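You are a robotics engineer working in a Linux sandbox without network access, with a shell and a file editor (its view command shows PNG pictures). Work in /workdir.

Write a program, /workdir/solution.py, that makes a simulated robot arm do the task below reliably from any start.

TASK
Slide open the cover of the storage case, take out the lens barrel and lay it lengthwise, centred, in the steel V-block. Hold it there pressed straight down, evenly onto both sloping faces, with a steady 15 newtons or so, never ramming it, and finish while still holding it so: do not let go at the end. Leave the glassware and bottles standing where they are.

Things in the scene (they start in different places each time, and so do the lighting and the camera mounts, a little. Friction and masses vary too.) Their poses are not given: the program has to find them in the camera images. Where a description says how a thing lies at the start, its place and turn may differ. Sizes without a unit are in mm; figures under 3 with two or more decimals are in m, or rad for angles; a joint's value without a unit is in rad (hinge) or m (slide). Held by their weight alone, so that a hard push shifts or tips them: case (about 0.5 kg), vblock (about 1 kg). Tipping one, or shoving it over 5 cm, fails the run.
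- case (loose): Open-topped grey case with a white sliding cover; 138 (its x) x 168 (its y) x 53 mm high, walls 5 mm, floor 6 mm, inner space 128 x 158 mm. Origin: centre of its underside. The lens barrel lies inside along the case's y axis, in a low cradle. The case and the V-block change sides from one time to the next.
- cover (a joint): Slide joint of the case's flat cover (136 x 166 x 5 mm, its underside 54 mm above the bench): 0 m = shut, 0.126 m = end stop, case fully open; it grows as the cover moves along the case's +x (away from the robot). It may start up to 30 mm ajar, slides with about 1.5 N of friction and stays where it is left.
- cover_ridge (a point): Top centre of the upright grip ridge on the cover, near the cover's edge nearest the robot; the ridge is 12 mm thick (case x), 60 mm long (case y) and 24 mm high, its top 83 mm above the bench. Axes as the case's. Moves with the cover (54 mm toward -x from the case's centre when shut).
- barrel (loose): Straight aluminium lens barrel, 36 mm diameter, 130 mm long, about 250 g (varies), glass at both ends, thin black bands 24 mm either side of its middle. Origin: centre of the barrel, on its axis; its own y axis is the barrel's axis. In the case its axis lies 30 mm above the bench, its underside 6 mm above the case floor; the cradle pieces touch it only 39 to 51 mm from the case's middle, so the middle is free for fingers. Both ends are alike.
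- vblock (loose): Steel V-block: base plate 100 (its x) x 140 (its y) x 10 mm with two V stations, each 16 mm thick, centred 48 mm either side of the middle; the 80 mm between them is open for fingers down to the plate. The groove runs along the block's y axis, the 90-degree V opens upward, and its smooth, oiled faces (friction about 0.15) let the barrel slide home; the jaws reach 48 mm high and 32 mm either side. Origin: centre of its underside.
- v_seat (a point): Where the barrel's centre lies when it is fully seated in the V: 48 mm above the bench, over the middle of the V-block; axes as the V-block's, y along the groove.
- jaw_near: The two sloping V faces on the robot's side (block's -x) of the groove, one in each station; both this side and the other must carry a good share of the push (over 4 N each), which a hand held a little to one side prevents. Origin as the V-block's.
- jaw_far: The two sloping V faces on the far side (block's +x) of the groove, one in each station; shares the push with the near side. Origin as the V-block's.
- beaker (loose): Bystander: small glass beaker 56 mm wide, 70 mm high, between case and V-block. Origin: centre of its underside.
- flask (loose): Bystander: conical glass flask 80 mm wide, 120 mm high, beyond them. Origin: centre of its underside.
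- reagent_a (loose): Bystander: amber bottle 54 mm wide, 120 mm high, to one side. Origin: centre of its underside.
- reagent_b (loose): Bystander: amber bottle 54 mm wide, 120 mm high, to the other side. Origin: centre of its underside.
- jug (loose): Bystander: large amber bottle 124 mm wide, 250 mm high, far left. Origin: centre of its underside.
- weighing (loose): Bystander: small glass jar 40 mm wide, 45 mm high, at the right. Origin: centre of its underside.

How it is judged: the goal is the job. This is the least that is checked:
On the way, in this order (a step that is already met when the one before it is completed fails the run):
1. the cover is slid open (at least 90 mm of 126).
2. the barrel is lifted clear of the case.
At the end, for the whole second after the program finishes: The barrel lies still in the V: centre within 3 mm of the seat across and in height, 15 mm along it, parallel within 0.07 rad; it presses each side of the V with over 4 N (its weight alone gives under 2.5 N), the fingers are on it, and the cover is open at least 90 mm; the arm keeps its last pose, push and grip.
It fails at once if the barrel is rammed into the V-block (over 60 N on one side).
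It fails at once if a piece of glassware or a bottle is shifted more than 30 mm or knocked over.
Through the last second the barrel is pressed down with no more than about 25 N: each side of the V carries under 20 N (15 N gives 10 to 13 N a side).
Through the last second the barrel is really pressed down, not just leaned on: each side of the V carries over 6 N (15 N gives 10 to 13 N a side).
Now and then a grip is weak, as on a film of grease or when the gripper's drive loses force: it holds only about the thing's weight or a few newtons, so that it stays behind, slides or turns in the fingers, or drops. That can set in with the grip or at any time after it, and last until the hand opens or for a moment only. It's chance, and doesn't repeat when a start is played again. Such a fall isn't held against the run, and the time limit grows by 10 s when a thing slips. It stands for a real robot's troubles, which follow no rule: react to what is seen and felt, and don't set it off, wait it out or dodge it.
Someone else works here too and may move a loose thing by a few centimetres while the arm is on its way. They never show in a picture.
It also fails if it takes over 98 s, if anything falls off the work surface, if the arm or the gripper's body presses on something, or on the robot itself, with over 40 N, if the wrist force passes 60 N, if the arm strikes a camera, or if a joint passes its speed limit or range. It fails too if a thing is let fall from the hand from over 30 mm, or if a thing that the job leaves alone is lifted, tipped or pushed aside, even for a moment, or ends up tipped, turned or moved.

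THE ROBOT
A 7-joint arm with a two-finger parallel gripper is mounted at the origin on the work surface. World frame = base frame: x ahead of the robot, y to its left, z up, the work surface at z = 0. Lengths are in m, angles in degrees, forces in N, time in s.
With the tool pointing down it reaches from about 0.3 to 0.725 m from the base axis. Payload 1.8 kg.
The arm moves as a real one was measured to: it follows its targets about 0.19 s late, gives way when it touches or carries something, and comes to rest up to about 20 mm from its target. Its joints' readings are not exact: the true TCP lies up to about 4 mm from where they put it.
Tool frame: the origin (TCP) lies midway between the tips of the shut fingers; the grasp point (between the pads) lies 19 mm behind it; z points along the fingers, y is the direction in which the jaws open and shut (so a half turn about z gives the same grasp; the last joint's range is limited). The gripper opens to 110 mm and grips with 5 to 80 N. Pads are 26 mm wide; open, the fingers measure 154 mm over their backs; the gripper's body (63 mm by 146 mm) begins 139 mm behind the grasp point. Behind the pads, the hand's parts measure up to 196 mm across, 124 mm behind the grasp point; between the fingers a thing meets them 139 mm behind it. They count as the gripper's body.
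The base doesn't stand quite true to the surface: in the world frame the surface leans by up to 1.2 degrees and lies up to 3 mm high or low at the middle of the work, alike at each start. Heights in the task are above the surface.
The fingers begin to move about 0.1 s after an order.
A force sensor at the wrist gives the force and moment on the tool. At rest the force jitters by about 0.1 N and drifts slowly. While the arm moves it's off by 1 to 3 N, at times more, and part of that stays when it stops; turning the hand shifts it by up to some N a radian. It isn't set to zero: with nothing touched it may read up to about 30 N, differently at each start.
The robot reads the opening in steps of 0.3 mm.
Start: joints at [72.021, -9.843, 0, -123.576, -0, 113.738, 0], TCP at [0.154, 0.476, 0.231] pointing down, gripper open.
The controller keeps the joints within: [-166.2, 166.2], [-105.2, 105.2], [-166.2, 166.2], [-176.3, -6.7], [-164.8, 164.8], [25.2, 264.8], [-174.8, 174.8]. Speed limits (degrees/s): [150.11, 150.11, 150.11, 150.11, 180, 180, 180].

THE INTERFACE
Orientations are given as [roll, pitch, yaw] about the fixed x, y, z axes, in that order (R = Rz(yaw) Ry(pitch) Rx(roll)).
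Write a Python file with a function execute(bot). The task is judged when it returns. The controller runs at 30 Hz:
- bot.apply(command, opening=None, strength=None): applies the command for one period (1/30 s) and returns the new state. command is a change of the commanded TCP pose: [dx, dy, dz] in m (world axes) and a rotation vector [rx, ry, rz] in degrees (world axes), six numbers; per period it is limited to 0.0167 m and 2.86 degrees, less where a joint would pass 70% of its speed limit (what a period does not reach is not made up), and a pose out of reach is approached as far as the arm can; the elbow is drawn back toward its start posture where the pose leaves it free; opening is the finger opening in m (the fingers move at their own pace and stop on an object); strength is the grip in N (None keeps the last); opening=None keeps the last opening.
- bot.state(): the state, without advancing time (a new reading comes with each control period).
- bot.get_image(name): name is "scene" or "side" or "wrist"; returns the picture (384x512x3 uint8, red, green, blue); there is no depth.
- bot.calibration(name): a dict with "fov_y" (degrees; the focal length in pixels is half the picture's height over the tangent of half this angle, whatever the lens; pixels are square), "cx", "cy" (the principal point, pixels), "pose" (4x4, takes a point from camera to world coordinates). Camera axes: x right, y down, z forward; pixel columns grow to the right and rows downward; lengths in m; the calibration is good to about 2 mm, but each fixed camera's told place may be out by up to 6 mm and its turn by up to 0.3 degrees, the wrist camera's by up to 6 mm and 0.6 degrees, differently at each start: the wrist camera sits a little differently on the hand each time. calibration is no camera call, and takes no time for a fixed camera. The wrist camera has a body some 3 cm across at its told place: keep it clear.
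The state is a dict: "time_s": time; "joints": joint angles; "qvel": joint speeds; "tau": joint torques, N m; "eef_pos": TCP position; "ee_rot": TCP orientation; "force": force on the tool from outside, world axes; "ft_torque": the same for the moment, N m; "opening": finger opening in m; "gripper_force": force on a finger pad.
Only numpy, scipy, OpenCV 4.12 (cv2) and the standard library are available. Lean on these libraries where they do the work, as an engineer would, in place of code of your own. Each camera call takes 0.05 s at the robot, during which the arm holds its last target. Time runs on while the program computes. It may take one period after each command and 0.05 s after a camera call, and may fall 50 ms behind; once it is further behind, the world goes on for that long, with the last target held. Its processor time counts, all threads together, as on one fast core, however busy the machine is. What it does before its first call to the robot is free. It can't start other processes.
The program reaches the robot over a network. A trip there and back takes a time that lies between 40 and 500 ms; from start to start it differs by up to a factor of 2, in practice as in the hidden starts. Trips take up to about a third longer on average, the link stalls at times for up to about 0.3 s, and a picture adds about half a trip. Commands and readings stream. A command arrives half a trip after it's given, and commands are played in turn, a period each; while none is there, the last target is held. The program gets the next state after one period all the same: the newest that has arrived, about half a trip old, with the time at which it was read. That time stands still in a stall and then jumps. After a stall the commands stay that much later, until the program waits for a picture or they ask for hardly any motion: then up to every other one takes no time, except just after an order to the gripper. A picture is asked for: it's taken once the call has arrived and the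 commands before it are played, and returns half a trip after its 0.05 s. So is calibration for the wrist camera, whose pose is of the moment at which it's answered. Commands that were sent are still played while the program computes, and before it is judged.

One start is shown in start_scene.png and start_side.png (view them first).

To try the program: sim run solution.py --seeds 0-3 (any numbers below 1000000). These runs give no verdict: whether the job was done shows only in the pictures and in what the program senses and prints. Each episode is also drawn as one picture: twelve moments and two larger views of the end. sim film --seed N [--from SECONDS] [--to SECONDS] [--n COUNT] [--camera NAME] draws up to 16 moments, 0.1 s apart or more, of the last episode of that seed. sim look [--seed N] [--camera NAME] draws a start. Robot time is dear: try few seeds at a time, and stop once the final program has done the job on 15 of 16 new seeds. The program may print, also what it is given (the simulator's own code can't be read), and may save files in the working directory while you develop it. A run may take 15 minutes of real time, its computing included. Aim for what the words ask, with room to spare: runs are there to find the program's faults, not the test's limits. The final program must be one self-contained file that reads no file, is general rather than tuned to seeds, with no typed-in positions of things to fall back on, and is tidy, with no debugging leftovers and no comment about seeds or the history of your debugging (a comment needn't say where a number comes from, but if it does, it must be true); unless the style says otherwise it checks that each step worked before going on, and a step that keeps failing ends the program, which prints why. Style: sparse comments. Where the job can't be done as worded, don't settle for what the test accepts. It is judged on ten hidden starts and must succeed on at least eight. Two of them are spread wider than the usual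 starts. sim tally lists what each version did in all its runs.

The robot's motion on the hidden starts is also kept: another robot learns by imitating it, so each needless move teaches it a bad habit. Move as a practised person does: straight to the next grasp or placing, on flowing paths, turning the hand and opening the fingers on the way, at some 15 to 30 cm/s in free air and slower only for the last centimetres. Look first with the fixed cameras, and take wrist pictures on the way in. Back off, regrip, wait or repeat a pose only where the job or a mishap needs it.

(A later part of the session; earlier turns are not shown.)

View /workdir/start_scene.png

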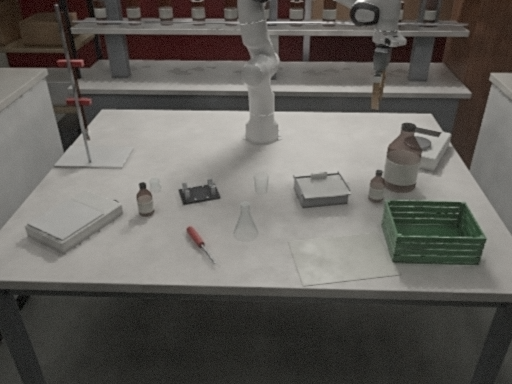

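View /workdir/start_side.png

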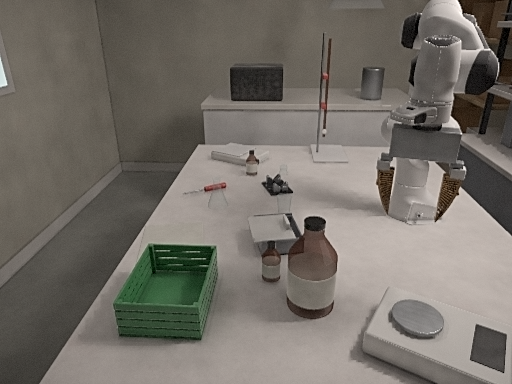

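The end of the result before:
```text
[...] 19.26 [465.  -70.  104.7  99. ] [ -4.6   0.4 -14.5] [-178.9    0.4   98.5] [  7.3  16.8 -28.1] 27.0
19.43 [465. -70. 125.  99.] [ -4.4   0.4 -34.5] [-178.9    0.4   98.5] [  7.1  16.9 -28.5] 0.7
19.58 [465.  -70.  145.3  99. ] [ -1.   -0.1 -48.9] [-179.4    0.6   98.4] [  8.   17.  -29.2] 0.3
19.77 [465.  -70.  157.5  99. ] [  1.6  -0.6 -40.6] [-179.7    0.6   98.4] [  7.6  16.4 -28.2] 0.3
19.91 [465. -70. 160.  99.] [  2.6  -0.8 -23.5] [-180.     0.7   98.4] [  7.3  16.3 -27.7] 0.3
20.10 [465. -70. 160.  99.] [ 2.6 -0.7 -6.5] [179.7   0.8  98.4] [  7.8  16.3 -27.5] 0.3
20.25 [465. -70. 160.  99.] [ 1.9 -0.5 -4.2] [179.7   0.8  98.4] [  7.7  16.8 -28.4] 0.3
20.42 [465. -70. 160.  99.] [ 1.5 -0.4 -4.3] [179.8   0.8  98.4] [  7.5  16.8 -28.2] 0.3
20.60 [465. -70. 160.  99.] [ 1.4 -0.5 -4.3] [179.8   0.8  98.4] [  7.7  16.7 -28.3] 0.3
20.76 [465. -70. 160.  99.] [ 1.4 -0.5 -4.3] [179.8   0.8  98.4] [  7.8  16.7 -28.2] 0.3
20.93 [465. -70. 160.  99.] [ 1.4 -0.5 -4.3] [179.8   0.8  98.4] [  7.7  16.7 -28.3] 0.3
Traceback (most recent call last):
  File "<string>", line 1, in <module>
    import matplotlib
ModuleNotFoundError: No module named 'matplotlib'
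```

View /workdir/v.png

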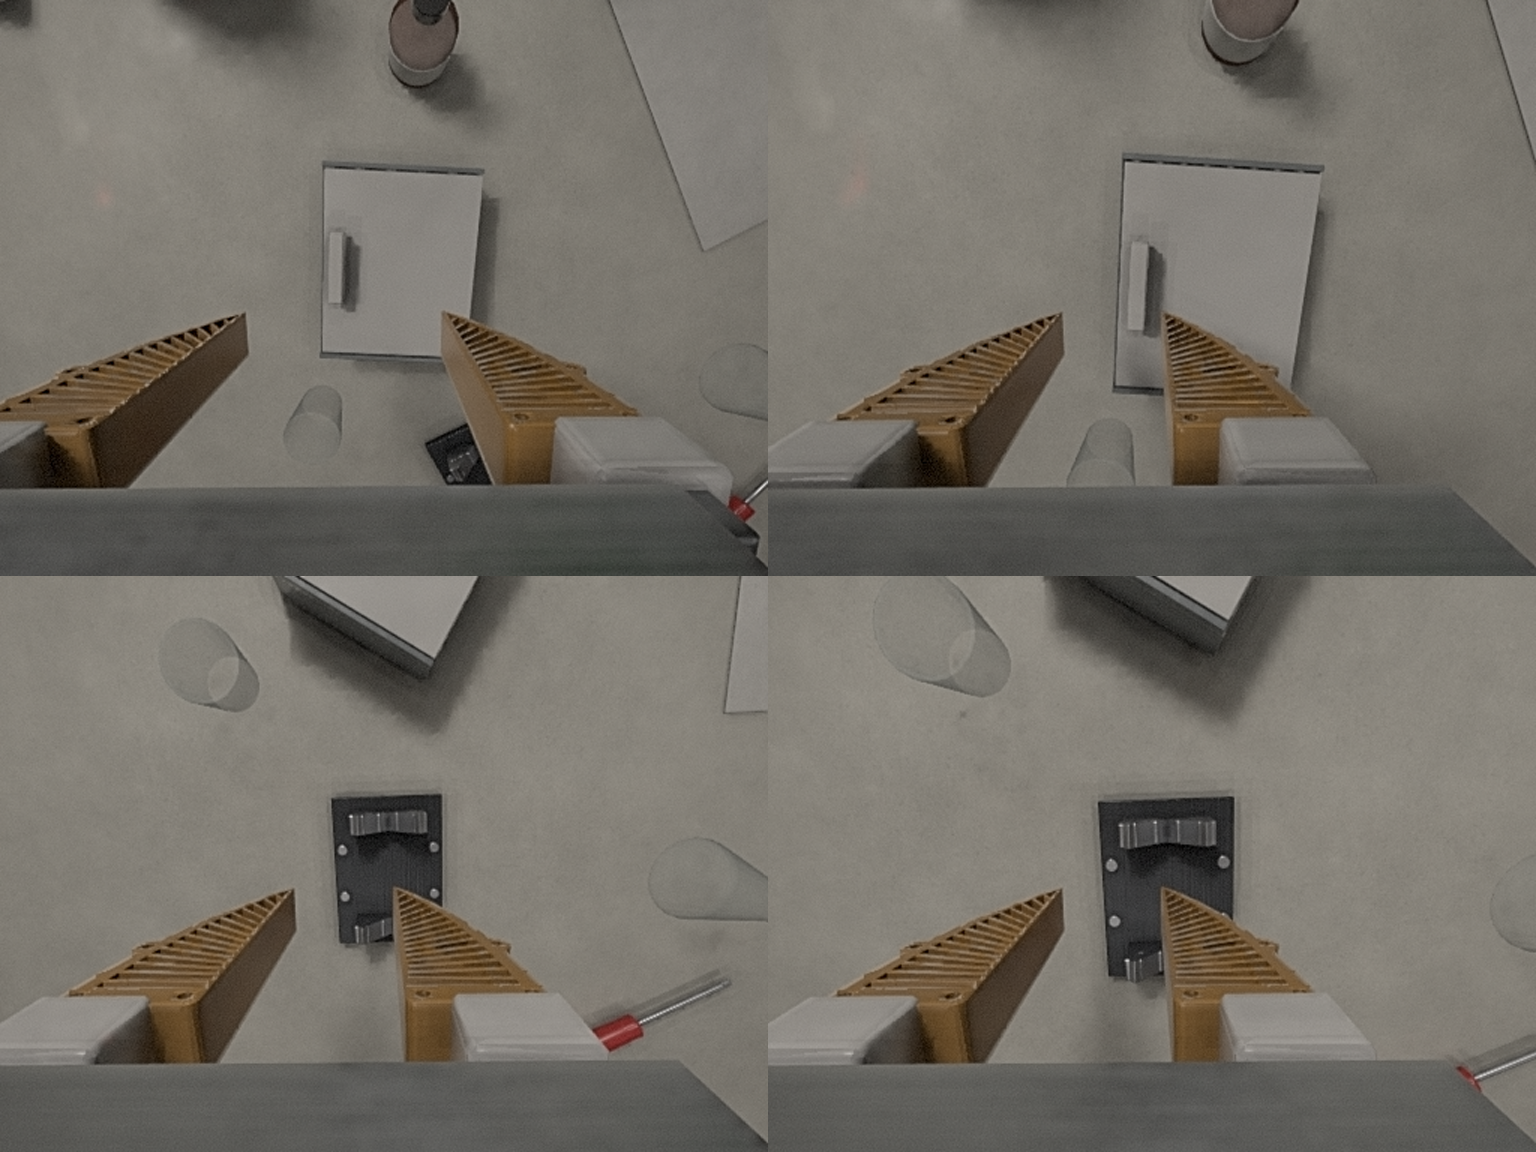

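```bash
cd /workdir; cat > t2.py <<'E'
import pickle,cv2,numpy as np
from scipy.spatial.transform import Rotation as R
np.set_printoptions(precision=2,suppress=True,linewidth=220)
A=[0,0,0,.0825,-.0825,0,.088];D=[.333,0,.316,0,.384,0,0];AL=np.radians([0,-90,90,90,-90,90,90])
def fk(q,L):
    T=np.eye(4);o=[];z=[]
    for a,d,al,t in zip(A,D,AL,q):
        ca,sa,c,s=np.cos(al),np.sin(al),np.cos(t),np.sin(t)
        T=T@np.array([[c,-s,0,a],[s*ca,c*ca,-sa,-d*sa],[s*sa,c*sa,ca,d*ca],[0,0,0,1]]);o.append(T[:3,3]);z.append(T[:3,2])
    p=T[:3,3]+L*T[:3,2];z=np.array(z)
    return p,T[:3,:3],np.vstack([np.cross(z,p-np.array(o)).T,z.T])
if __name__=='__main__':
  log,pics=pickle.load(open('e1.pkl','rb'))
  s=log[0][1];p,Rm,J=fk(np.radians(s['joints']),0);L=(s['eef_pos']-p)@Rm;print(L*1e3);L=L[2]
  R0=R.from_euler('xyz',s['ee_rot'],degrees=True);y0=log[0][0][3]
  for i in range(4,len(log),6):
    c,s=log[i];c=log[i-4][0]
    q=np.radians(s['joints']);p,Rm,J=fk(q,L)
    e=np.r_[c[:3]+[.0003,.0017,.0014]-s['eef_pos'],(R.from_euler('xyz',[180,0,c[3]],degrees=True)*R.from_euler('xyz',s['ee_rot'],degrees=True).inv()).as_rotvec()]
    k=[0,1,3,4,5,6]
    print('%.2f'%s['time_s'],'%.1f'%(np.linalg.norm(p-s['eef_pos'])*1e3),np.degrees(np.linalg.solve(J[:,k],e)),s['qvel'].round(1),s['joints'][2].round(2),s['tau'])
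E
python3 t2.py
```

```text
[  0.   -0.  348.3]
0.50 0.0 [ 0.03  0.08  0.25 -0.   -0.01  0.03] [ 0.  0.  0.  0.  0.  0. -0.] 0.0 [ -0.25 -27.18  -0.43  25.64   0.72   2.75   0.08]
0.68 0.0 [-0.51 -0.31 -0.22 -0.    0.08 -0.52] [-0. -0.  0. -0.  0.  0. -0.] 0.0 [ -0.71 -27.34  -0.96  25.43   0.66   2.73   0.05]
0.90 0.0 [-2.36 -1.96 -2.02 -0.09  0.45 -2.77] [-2.5 -0.2 -3.9 -2.6 -0.   0.  -3.4] -0.32 [ -1.87 -28.8   -2.06  25.3    0.24   2.8   -0.34]
1.08 0.0 [-4.91 -4.39 -4.59 -0.49  1.09 -5.53] [ -7.9  -6.3 -10.   -9.1  -1.4  -0.  -16.6] -1.54 [ -2.81 -29.5   -2.9   25.21  -0.17   2.98  -0.36]
1.29 0.0 [-6.68 -5.2  -5.57 -0.85  1.77 -7.34] [-15.3 -13.5 -17.6 -15.1  -6.   -0.  -29.3] -4.44 [ -2.37 -27.56  -2.09  25.16  -0.14   3.23  -0.31]
1.50 0.0 [-7.47 -3.87 -4.4  -1.01  2.15 -8.21] [-20.9 -12.5 -22.4 -14.   -8.6   2.8 -38.1] -8.66 [ -1.57 -24.57  -0.59  25.11  -0.07   3.36  -0.32]
1.69 0.0 [-7.72 -1.61 -2.26 -0.85  2.08 -8.7 ] [-22.9  -4.9 -22.8  -7.   -7.8   4.6 -41.2] -13.05 [ -0.79 -22.64   0.98  25.2   -0.04   3.41  -0.31]
1.90 0.0 [-6.04  0.79  0.1  -0.41  1.76 -7.4 ] [-19.9   0.3 -17.8  -0.3  -3.7   4.2 -36.3] -17.34 [ -0.12 -20.92   2.34  25.32   0.04   3.47  -0.33]
2.10 0.0 [-3.89  2.55  1.9  -0.08  1.16 -5.43] [-17.    4.4 -10.6   1.1  -0.1   5.2 -28.4] -20.21 [  0.25 -20.08   3.13  26.56   0.03   3.5   -0.29]
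2.30 0.0 [-1.5   2.34  2.15  0.07  0.66 -2.92] [-12.4   7.5  -1.4   5.1  -0.    2.1 -15.6] -21.41 [  0.42 -21.18   3.31  26.54   0.58   3.52  -0.26]
2.48 0.0 [-0.13  1.31  1.45  0.15  0.48 -1.3 ] [-4.7  4.8  0.2  3.4  0.   0.5 -5.6] -21.43 [ -0.16 -22.25   4.06  26.36   0.97   3.44  -0.32]
2.69 0.0 [ 0.09  0.81  1.08  0.38  0.47 -0.96] [-6.   1.1  6.8  0.5  0.  -0.  -0.5] -20.6 [ -0.82 -22.61   3.2   26.54   1.24   3.46  -0.29]
2.90 0.0 [-0.14  0.84  1.06  0.76  0.51 -1.19] [-6.6  0.2  6.7 -0.   0.5 -0.  -0.7] -19.15 [ -1.03 -22.64   2.71  26.45   1.46   3.42  -0.3 ]
3.09 0.0 [-0.15  0.88  1.05  0.86  0.53 -1.22] [-6.7  0.4  6.1  0.   1.5 -0.  -1.4] -17.93 [ -0.91 -22.82   2.71  26.43   1.48   3.49  -0.27]
3.30 0.0 [-0.12  0.87  1.05  0.87  0.56 -1.19] [-6.1  0.5  5.8  0.   1.6  0.  -1.2] -16.7 [ -0.89 -23.1    2.57  26.47   1.48   3.48  -0.32]
3.84 0.0 [-0.11  0.84  1.03  0.88  0.59 -1.19] [-0.3  0.   0.3 -0.   0.  -0.  -0. ] -14.73 [ -0.87 -23.42   2.23  26.51   1.48   3.47  -0.31]
4.03 0.0 [ 0.07  0.73  0.02  0.81  1.49 -0.91] [-3.5  0.6  3.6  0.   1.   0.5 -0.3] -14.43 [ -0.84 -23.15   2.4   25.8    1.46   3.5   -0.33]
4.24 0.0 [ 0.49  0.21 -2.91  0.62  3.81 -0.15] [-3.9  2.1  5.9 -7.3  1.7  9.6 -0. ] -13.41 [ -0.56 -22.6    2.38  23.45   1.48   3.35  -0.18]
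4.42 0.0 [ 0.77 -0.07 -4.35  0.48  5.04  0.75] [ -2.7   2.4   6.6 -18.    1.9  18.9   0. ] -12.25 [ -0.72 -23.25   1.96  23.96   1.45   3.44   0.16]
4.62 0.0 [ 0.52 -0.1  -2.78  0.49  3.73  0.99] [ -2.1   2.6   6.  -16.8   1.4  17.8   2.1] -10.96 [ -1.07 -24.38   1.44  24.89   1.39   3.6    0.34]
4.84 0.0 [ 0.02 -0.25 -0.56  0.57  1.55  0.47] [-2.8  0.2  3.9 -5.8  0.9  5.8  0.6] -9.88 [ -1.29 -24.75   1.09  24.98   1.41   3.57   0.31]
5.04 0.0 [ 0.   -0.23 -0.2   0.59  1.12  0.32] [-3.4  0.   2.8 -0.1  0.7  0.9 -0. ] -9.23 [ -0.92 -24.26   1.36  24.02   1.38   3.47   0.24]
5.24 0.0 [ 0.08 -0.21 -0.21  0.62  1.07  0.21] [-2.9  0.   2.8  0.   0.6  0.   0. ] -8.67 [ -0.83 -24.35   1.38  24.02   1.43   3.43   0.2 ]
5.44 0.0 [ 0.06 -0.2  -0.21  0.63  1.07  0.1 ] [-2.5  0.   2.7  0.   0.6  0.   0. ] -8.13 [ -0.89 -24.36   1.26  24.     1.44   3.47   0.16]
5.64 0.0 [ 0.04 -0.18 -0.21  0.65  1.07 -0.01] [-2.3  0.   2.4  0.   0.5  0.   0. ] -7.62 [ -0.86 -24.31   1.2   23.97   1.39   3.52   0.11]
6.17 0.0 [ 0.03 -0.16 -0.21  0.69  1.08 -0.17] [-0.2 -0.   0.1 -0.   0.   0.  -0. ] -6.82 [ -0.87 -24.33   1.14  23.99   1.39   3.47   0.09]
6.37 0.0 [-0.42 -0.36 -0.36  0.66  1.03 -0.97] [-1.4 -0.   1.   0.  -0.  -0.   0. ] -6.69 [ -1.06 -24.39   0.95  23.93   1.37   3.42  -0.03]
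6.57 0.0 [-2.07 -1.24 -0.99  0.51  0.82 -4.09] [-4.6  0.   0.  -0.   0.  -0.  -7.4] -6.6 [ -1.83 -24.96  -0.12  23.74   1.12   3.31  -0.38]
6.78 0.0 [-4.22 -2.67 -1.85  0.19  0.34 -7.51] [-10.5  -1.5  -4.5  -1.5   0.    0.  -25.6] -6.78 [ -2.27 -26.14  -1.96  23.73   0.56   3.06  -0.38]
6.97 0.0 [ -5.8   -3.32  -1.89  -0.67  -0.51 -10.03] [-13.5  -5.7 -14.   -2.9  -1.1  -0.  -42.9] -8.73 [ -2.05 -25.6   -1.36  23.87  -0.27   2.57  -0.37]
7.16 0.0 [ -6.95  -2.76  -0.94  -0.93  -1.54 -12.31] [-16.3  -5.9 -17.8  -1.2  -5.9  -0.  -51.3] -11.7 [ -1.45 -24.27  -0.33  23.97  -0.2    2.05  -0.36]
7.38 0.0 [ -5.98  -0.99   1.01  -0.62  -2.28 -11.39] [-17.1  -3.4 -17.7   0.5  -5.   -1.7 -54.6] -15.63 [ -0.76 -23.11   0.92  25.51  -0.19   2.09  -0.35]
7.57 0.0 [ -4.9    0.65   2.66  -0.29  -2.54 -10.15] [-15.4  -0.  -14.    6.   -1.9  -3.7 -49.6] -18.71 [ -0.32 -22.03   1.8   25.91  -0.12   2.2   -0.29]
7.78 0.0 [-2.86  1.95  3.15 -0.15 -2.19 -6.83] [-12.8   2.2  -7.1   7.9  -0.   -3.6 -36.4] -20.93 [ -0.03 -20.47   2.42  25.56   0.01   2.19  -0.27]
7.96 0.0 [-1.35  1.93  2.69 -0.03 -1.87 -4.03] [-10.3   5.   -0.1   6.5   0.   -1.7 -21.1] -21.59 [  0.09 -21.12   2.51  25.53   0.44   2.19  -0.24]
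8.18 0.0 [-0.06  1.02  1.82 -0.02 -1.7  -1.43] [-4.6  3.5  1.4  2.6  0.  -0.1 -6.6] -21.56 [ -0.41 -22.29   3.62  25.75   0.78   2.21  -0.29]
8.38 0.0 [ 0.06  0.66  1.57  0.23 -1.67 -1.03] [-6.1  1.   6.8  0.2  0.  -0.1 -0.8] -20.6 [ -0.87 -22.74   2.87  25.99   1.08   2.2   -0.31]
8.57 0.0 [-0.11  0.67  1.56  0.61 -1.62 -1.22] [-6.5  0.3  6.7  0.  -0.  -0.1 -0.6] -19.22 [ -1.05 -22.84   2.43  25.96   1.4    2.25  -0.31]
8.77 0.0 [-0.12  0.7   1.55  0.83 -1.58 -1.3 ] [-6.4  0.3  6.1  0.   1.2  0.  -1.2] -18.0 [ -0.95 -22.98   2.42  25.92   1.44   2.22  -0.31]
8.97 0.0 [-0.1   0.71  1.54  0.85 -1.57 -1.28] [-5.9  0.4  5.7 -0.   1.5 -0.1 -1.2] -16.82 [ -0.88 -23.18   2.29  25.96   1.42   2.25  -0.28]
9.51 0.0 [-0.1   0.68  1.54  0.88 -1.53 -1.28] [-0.3  0.1  0.3  0.   0.  -0.  -0.1] -14.81 [ -0.91 -23.53   2.01  25.99   1.44   2.24  -0.33]
9.72 0.0 [-0.17  1.13  1.04  0.95 -0.58 -1.36] [-2.7  0.4  2.6 -0.   0.8  0.1 -0.6] -14.54 [ -1.04 -23.3    2.07  25.67   1.41   2.31  -0.28]
9.93 0.0 [-0.33  2.27 -0.6   1.12  2.6  -1.51] [-4.3  5.2  3.8  0.   2.1  0.1 -1.7] -13.79 [ -0.92 -22.62   1.86  23.84   1.4    3.26  -0.32]
10.13 0.0 [-0.38  2.84 -1.79  1.2   5.17 -1.56] [-4.2 11.3  3.5 -6.8  2.9 16.3 -2.3] -13.06 [ -0.9  -23.3    1.58  23.16   1.34   3.59  -0.32]
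10.32 0.0 [-0.29  2.2  -1.19  1.2   4.23 -1.55] [-4.  13.6  3.5 -7.2  2.8 18.4 -2.2] -12.43 [ -0.95 -25.91   1.32  23.8    1.32   3.65  -0.35]
10.53 0.0 [-0.21  0.23 -0.25  0.97  1.76 -1.39] [-3.9  6.8  3.8 -1.5  1.4  6.8 -1. ] -11.64 [ -0.99 -28.1    1.    23.87   1.32   3.68  -0.3 ]
10.73 0.0 [-0.19 -0.28 -0.19  0.9   1.24 -1.34] [-3.8  0.1  3.6 -0.1  0.6  0.9 -0.4] -10.9 [ -0.99 -27.5    0.93  23.26   1.28   3.61  -0.35]
10.93 0.0 [-0.17 -0.26 -0.19  0.9   1.18 -1.33] [-3.4  0.1  3.4  0.   0.4  0.1 -0.4] -10.21 [ -0.92 -27.57   0.94  23.26   1.33   3.61  -0.31]
11.12 0.0 [-0.16 -0.25 -0.19  0.91  1.19 -1.33] [-3.1  0.   3.1  0.   0.4  0.  -0.3] -9.58 [ -0.94 -27.58   0.9   23.25   1.31   3.58  -0.32]
11.32 0.0 [-0.17 -0.24 -0.19  0.91  1.19 -1.34] [-2.9 -0.   2.9 -0.   0.4 -0.  -0.3] -8.97 [ -0.93 -27.6    0.85  23.24   1.35   3.58  -0.34]
11.90 0.0 [-0.14 -0.16 -0.11  0.93  1.18 -1.34] [-0.2 -0.   0.2  0.   0.   0.  -0. ] -7.92 [ -0.94 -27.65   0.79  23.22   1.3    3.61  -0.32]
12.10 0.0 [-0.14  0.09  0.18  0.95  1.1  -1.35] [-1.6 -0.   1.8  0.   0.4  0.2 -0.1] -7.72 [ -0.98 -27.46   0.8   23.59   1.32   3.61  -0.3 ]
12.29 0.0 [-0.17  0.1   0.18  0.94  1.08 -1.36] [-2.3 -0.   2.2 -0.   0.3 -0.  -0.2] -7.32 [ -0.98 -27.46   0.79  23.61   1.3    3.62  -0.34]
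12.50 0.0 [-0.15  0.17  0.26  0.95  1.07 -1.36] [-2.2  0.   2.2  0.   0.3  0.  -0.2] -6.86 [ -0.97 -27.45   0.76  23.61   1.33   3.66  -0.31]
12.70 0.0 [-0.13  0.43  0.55  0.97  0.99 -1.36] [-2.   0.   2.1 -0.   0.4  0.3 -0.1] -6.44 [ -0.94 -27.25   0.75  23.96   1.32   3.59  -0.32]
12.88 0.0 [-0.16  0.43  0.55  0.96  0.97 -1.37] [-1.8 -0.   1.9  0.   0.2  0.  -0.1] -6.07 [ -0.99 -27.29   0.7   23.98   1.34   3.66  -0.31]
13.09 0.0 [-0.15  0.5   0.63  0.97  0.96 -1.37] [-1.8 -0.1  1.7  0.   0.2 -0.1 -0.2] -5.7 [ -0.91 -27.3    0.7   23.95   1.32   3.63  -0.31]
13.28 0.0 [-0.13  0.76  0.91  0.99  0.89 -1.37] [-1.5  0.   1.6  0.2  0.3  0.2 -0.1] -5.4 [ -0.95 -27.08   0.72  24.29   1.33   3.65  -0.32]
13.50 0.0 [-0.16  0.76  0.87  0.98  0.88 -1.38] [-1.5  0.   1.5  0.1  0.2  0.  -0.1] -5.04 [ -0.98 -27.05   0.68  24.24   1.33   3.64  -0.32]
13.70 0.0 [-0.16  0.69  0.79  0.96  0.89 -1.38] [-1.4 -0.   1.4 -0.   0.2  0.  -0.1] -4.75 [ -0.94 -27.05   0.65  24.27   1.29   3.63  -0.34]
13.90 0.0 [-0.17  0.44  0.5   0.95  0.94 -1.38] [-1.4 -0.   1.3 -0.   0.   0.  -0.2] -4.49 [ -0.92 -27.21   0.66  23.79   1.3    3.57  -0.3 ]
14.08 0.0 [-0.15  0.44  0.5   0.96  0.94 -1.37] [-1.3 -0.   1.2  0.   0.1 -0.  -0.1] -4.26 [ -0.92 -27.21   0.65  23.79   1.32   3.57  -0.32]
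14.30 0.0 [-0.16  0.38  0.42  0.95  0.95 -1.37] [-1.1  0.   1.2 -0.   0.1  0.  -0.1] -4.01 [ -0.93 -27.23   0.61  23.8    1.31   3.57  -0.32]
14.49 0.0 [-0.18  0.13  0.13  0.94  0.99 -1.37] [-1.1  0.   0.9  0.   0.1  0.  -0.2] -3.81 [ -0.95 -27.36   0.59  23.37   1.34   3.5   -0.31]
14.68 0.0 [-0.15  0.13  0.13  0.95  0.99 -1.36] [-1.  -0.   1.   0.   0.1 -0.  -0.1] -3.62 [ -0.91 -27.36   0.62  23.42   1.31   3.48  -0.32]
14.88 0.0 [-0.16  0.07  0.05  0.94  1.   -1.36] [-0.9 -0.   1.  -0.   0.1  0.  -0.1] -3.44 [ -0.98 -27.36   0.58  23.36   1.35   3.48  -0.32]
15.09 0.0 [-0.18 -0.18 -0.24  0.93  1.04 -1.36] [-0.9  0.   0.8 -0.   0.   0.  -0.1] -3.25 [ -0.99 -27.51   0.6   22.95   1.27   3.43  -0.34]
15.30 0.0 [-0.15 -0.18 -0.24  0.93  1.04 -1.35] [-0.8 -0.   0.8  0.   0.1 -0.  -0.1] -3.09 [ -0.95 -27.52   0.63  22.94   1.34   3.42  -0.31]
15.49 0.0 [-0.15 -0.23 -0.22  0.93  0.98 -1.35] [-0.7  0.   0.8 -0.   0.1  0.  -0.1] -2.94 [ -0.97 -27.56   0.6   22.95   1.3    3.4   -0.31]
15.70 0.0 [-0.15 -0.39 -0.13  0.93  0.73 -1.35] [-0.7 -0.   0.7 -0.   0.  -0.  -0.1] -2.79 [ -0.93 -28.03   0.54  23.35   1.31   3.33  -0.32]
15.90 0.0 [-0.15 -0.39 -0.13  0.93  0.73 -1.35] [-0.6  0.   0.6  0.   0.1 -0.  -0.1] -2.66 [ -0.98 -28.02   0.56  23.37   1.31   3.35  -0.3 ]
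16.10 0.0 [-0.15 -0.44 -0.11  0.93  0.66 -1.35] [-0.6 -0.   0.6  0.   0.   0.  -0. ] -2.53 [ -0.95 -28.01   0.55  23.32   1.33   3.35  -0.3 ]
16.29 0.0 [-0.15 -0.6  -0.03  0.93  0.42 -1.36] [-0.5 -0.   0.6 -0.   0.  -0.  -0. ] -2.42 [ -0.94 -28.48   0.56  23.73   1.33   3.32  -0.3 ]
16.50 0.0 [-0.15 -0.6  -0.03  0.94  0.42 -1.36] [-0.5  0.   0.5  0.1  0.   0.1 -0. ] -2.31 [ -0.92 -28.5    0.54  23.74   1.29   3.29  -0.31]
16.70 0.0 [-0.15 -0.64 -0.01  0.94  0.35 -1.36] [-0.4  0.   0.3 -0.   0.1 -0.  -0.1] -2.22 [ -0.97 -28.5    0.55  23.69   1.33   3.28  -0.31]
16.90 0.0 [-0.15 -0.81  0.07  0.93  0.1  -1.36] [-0.5 -0.   0.5 -0.   0.   0.  -0. ] -2.14 [ -0.9  -29.     0.55  24.09   1.35   3.24  -0.32]
17.10 0.0 [-0.15 -0.81  0.07  0.94  0.1  -1.36] [-0.5 -0.1  0.5  0.   0.1  0.  -0.1] -2.05 [ -0.92 -28.98   0.53  24.09   1.3    3.21  -0.29]
17.29 0.0 [-0.15 -0.76  0.05  0.94  0.17 -1.36] [-0.4  0.   0.4  0.   0.1  0.  -0. ] -1.97 [ -0.93 -29.     0.55  24.08   1.33   3.24  -0.32]
17.49 0.0 [-0.15 -0.6  -0.03  0.94  0.42 -1.36] [-0.4  0.   0.3 -0.   0.  -0.  -0. ] -1.9 [ -0.97 -28.48   0.54  23.72   1.33   3.25  -0.34]
17.69 0.0 [-0.15 -0.6  -0.03  0.94  0.41 -1.36] [-0.4  0.   0.4  0.   0.1 -0.  -0. ] -1.81 [ -1.01 -28.48   0.5   23.71   1.32   3.32  -0.3 ]
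17.90 0.0 [-0.15 -0.55 -0.05  0.94  0.48 -1.36] [-0.3  0.   0.3 -0.   0.   0.  -0. ] -1.74 [ -0.95 -28.49   0.53  23.75   1.31   3.29  -0.3 ]
18.09 0.0 [-0.15 -0.39 -0.14  0.94  0.73 -1.35] [-0.3 -0.   0.3 -0.  -0.  -0.  -0. ] -1.69 [ -0.98 -28.04   0.52  23.34   1.35   3.37  -0.3 ]
18.29 0.0 [-0.15 -0.39 -0.14  0.94  0.73 -1.35] [-0.2  0.   0.3  0.   0.   0.  -0. ] -1.63 [ -0.94 -28.01   0.51  23.31   1.32   3.37  -0.29]
18.49 0.0 [-0.15 -0.34 -0.16  0.94  0.79 -1.35] [-0.2  0.   0.2  0.   0.  -0.  -0. ] -1.58 [ -0.93 -27.99   0.54  23.32   1.29   3.38  -0.29]
18.69 0.0 [-0.15 -0.18 -0.24  0.94  1.04 -1.35] [-0.1  0.   0.1 -0.   0.1  0.  -0. ] -1.54 [ -0.93 -27.52   0.53  22.94   1.34   3.4   -0.35]
18.90 0.0 [-0.16 -0.18 -0.24  0.94  1.04 -1.35] [-0.2  0.   0.2 -0.   0.1  0.   0. ] -1.49 [ -0.96 -27.55   0.53  22.94   1.31   3.44  -0.36]
19.10 0.0 [-0.15 -0.18 -0.24  0.94  1.04 -1.35] [-0.2  0.   0.2 -0.   0.   0.   0. ] -1.44 [ -0.91 -27.51   0.5   22.96   1.32   3.41  -0.33]
19.29 0.0 [-0.15 -0.81  0.08  0.94  0.09 -1.36] [-0.2 -0.   0.3 -0.   0.1  0.   0. ] -1.41 [ -0.94 -28.14   0.53  23.41   1.31   3.34  -0.37]
19.50 0.0 [-0.13 -2.77  1.08  0.94 -3.09 -1.38] [-0.2 -2.9  0.1  1.6  0.  -0.   0. ] -1.37 [ -0.95 -30.68   0.53  25.44   1.33   2.38  -0.33]
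19.69 0.0 [-0.11 -3.81  1.73  0.92 -5.31 -1.37] [ -0.2 -10.6   0.2   8.1   0.  -17.6  -0. ] -1.33 [ -0.94 -30.15   0.5   25.69   1.32   2.22  -0.3 ]
19.90 0.0 [-0.11 -2.29  1.37  0.88 -3.78 -1.32] [ -0.1 -12.    0.2   7.4   0.1 -17.3  -0.1] -1.3 [ -0.95 -26.93   0.52  24.91   1.34   2.15  -0.33]
20.10 0.0 [-0.14 -0.59  0.77  0.84 -1.84 -1.28] [-0.  -4.9  0.2  1.6  0.1 -5.5 -0.1] -1.27 [ -0.95 -25.26   0.48  24.89   1.38   2.15  -0.34]
20.27 0.0 [-0.16 -0.28  0.72  0.84 -1.47 -1.27] [-0.1 -0.1  0.1  0.1  0.  -1.1 -0. ] -1.24 [ -0.94 -25.94   0.47  25.53   1.37   2.25  -0.34]
20.48 0.0 [-0.16 -0.28  0.72  0.84 -1.41 -1.27] [-0.2 -0.1  0.1 -0.   0.  -0.1  0. ] -1.22 [ -0.93 -25.94   0.49  25.49   1.39   2.25  -0.29]
20.68 0.0 [-0.15 -0.28  0.72  0.84 -1.4  -1.27] [-0.1 -0.   0.1  0.   0.  -0.  -0. ] -1.2 [ -0.96 -25.9    0.47  25.49   1.4    2.19  -0.32]
20.89 0.0 [-0.15 -0.28  0.72  0.84 -1.4  -1.27] [-0.1  0.   0.1  0.1 -0.  -0.  -0. ] -1.18 [ -0.92 -25.91   0.45  25.45   1.38   2.22  -0.31]
```

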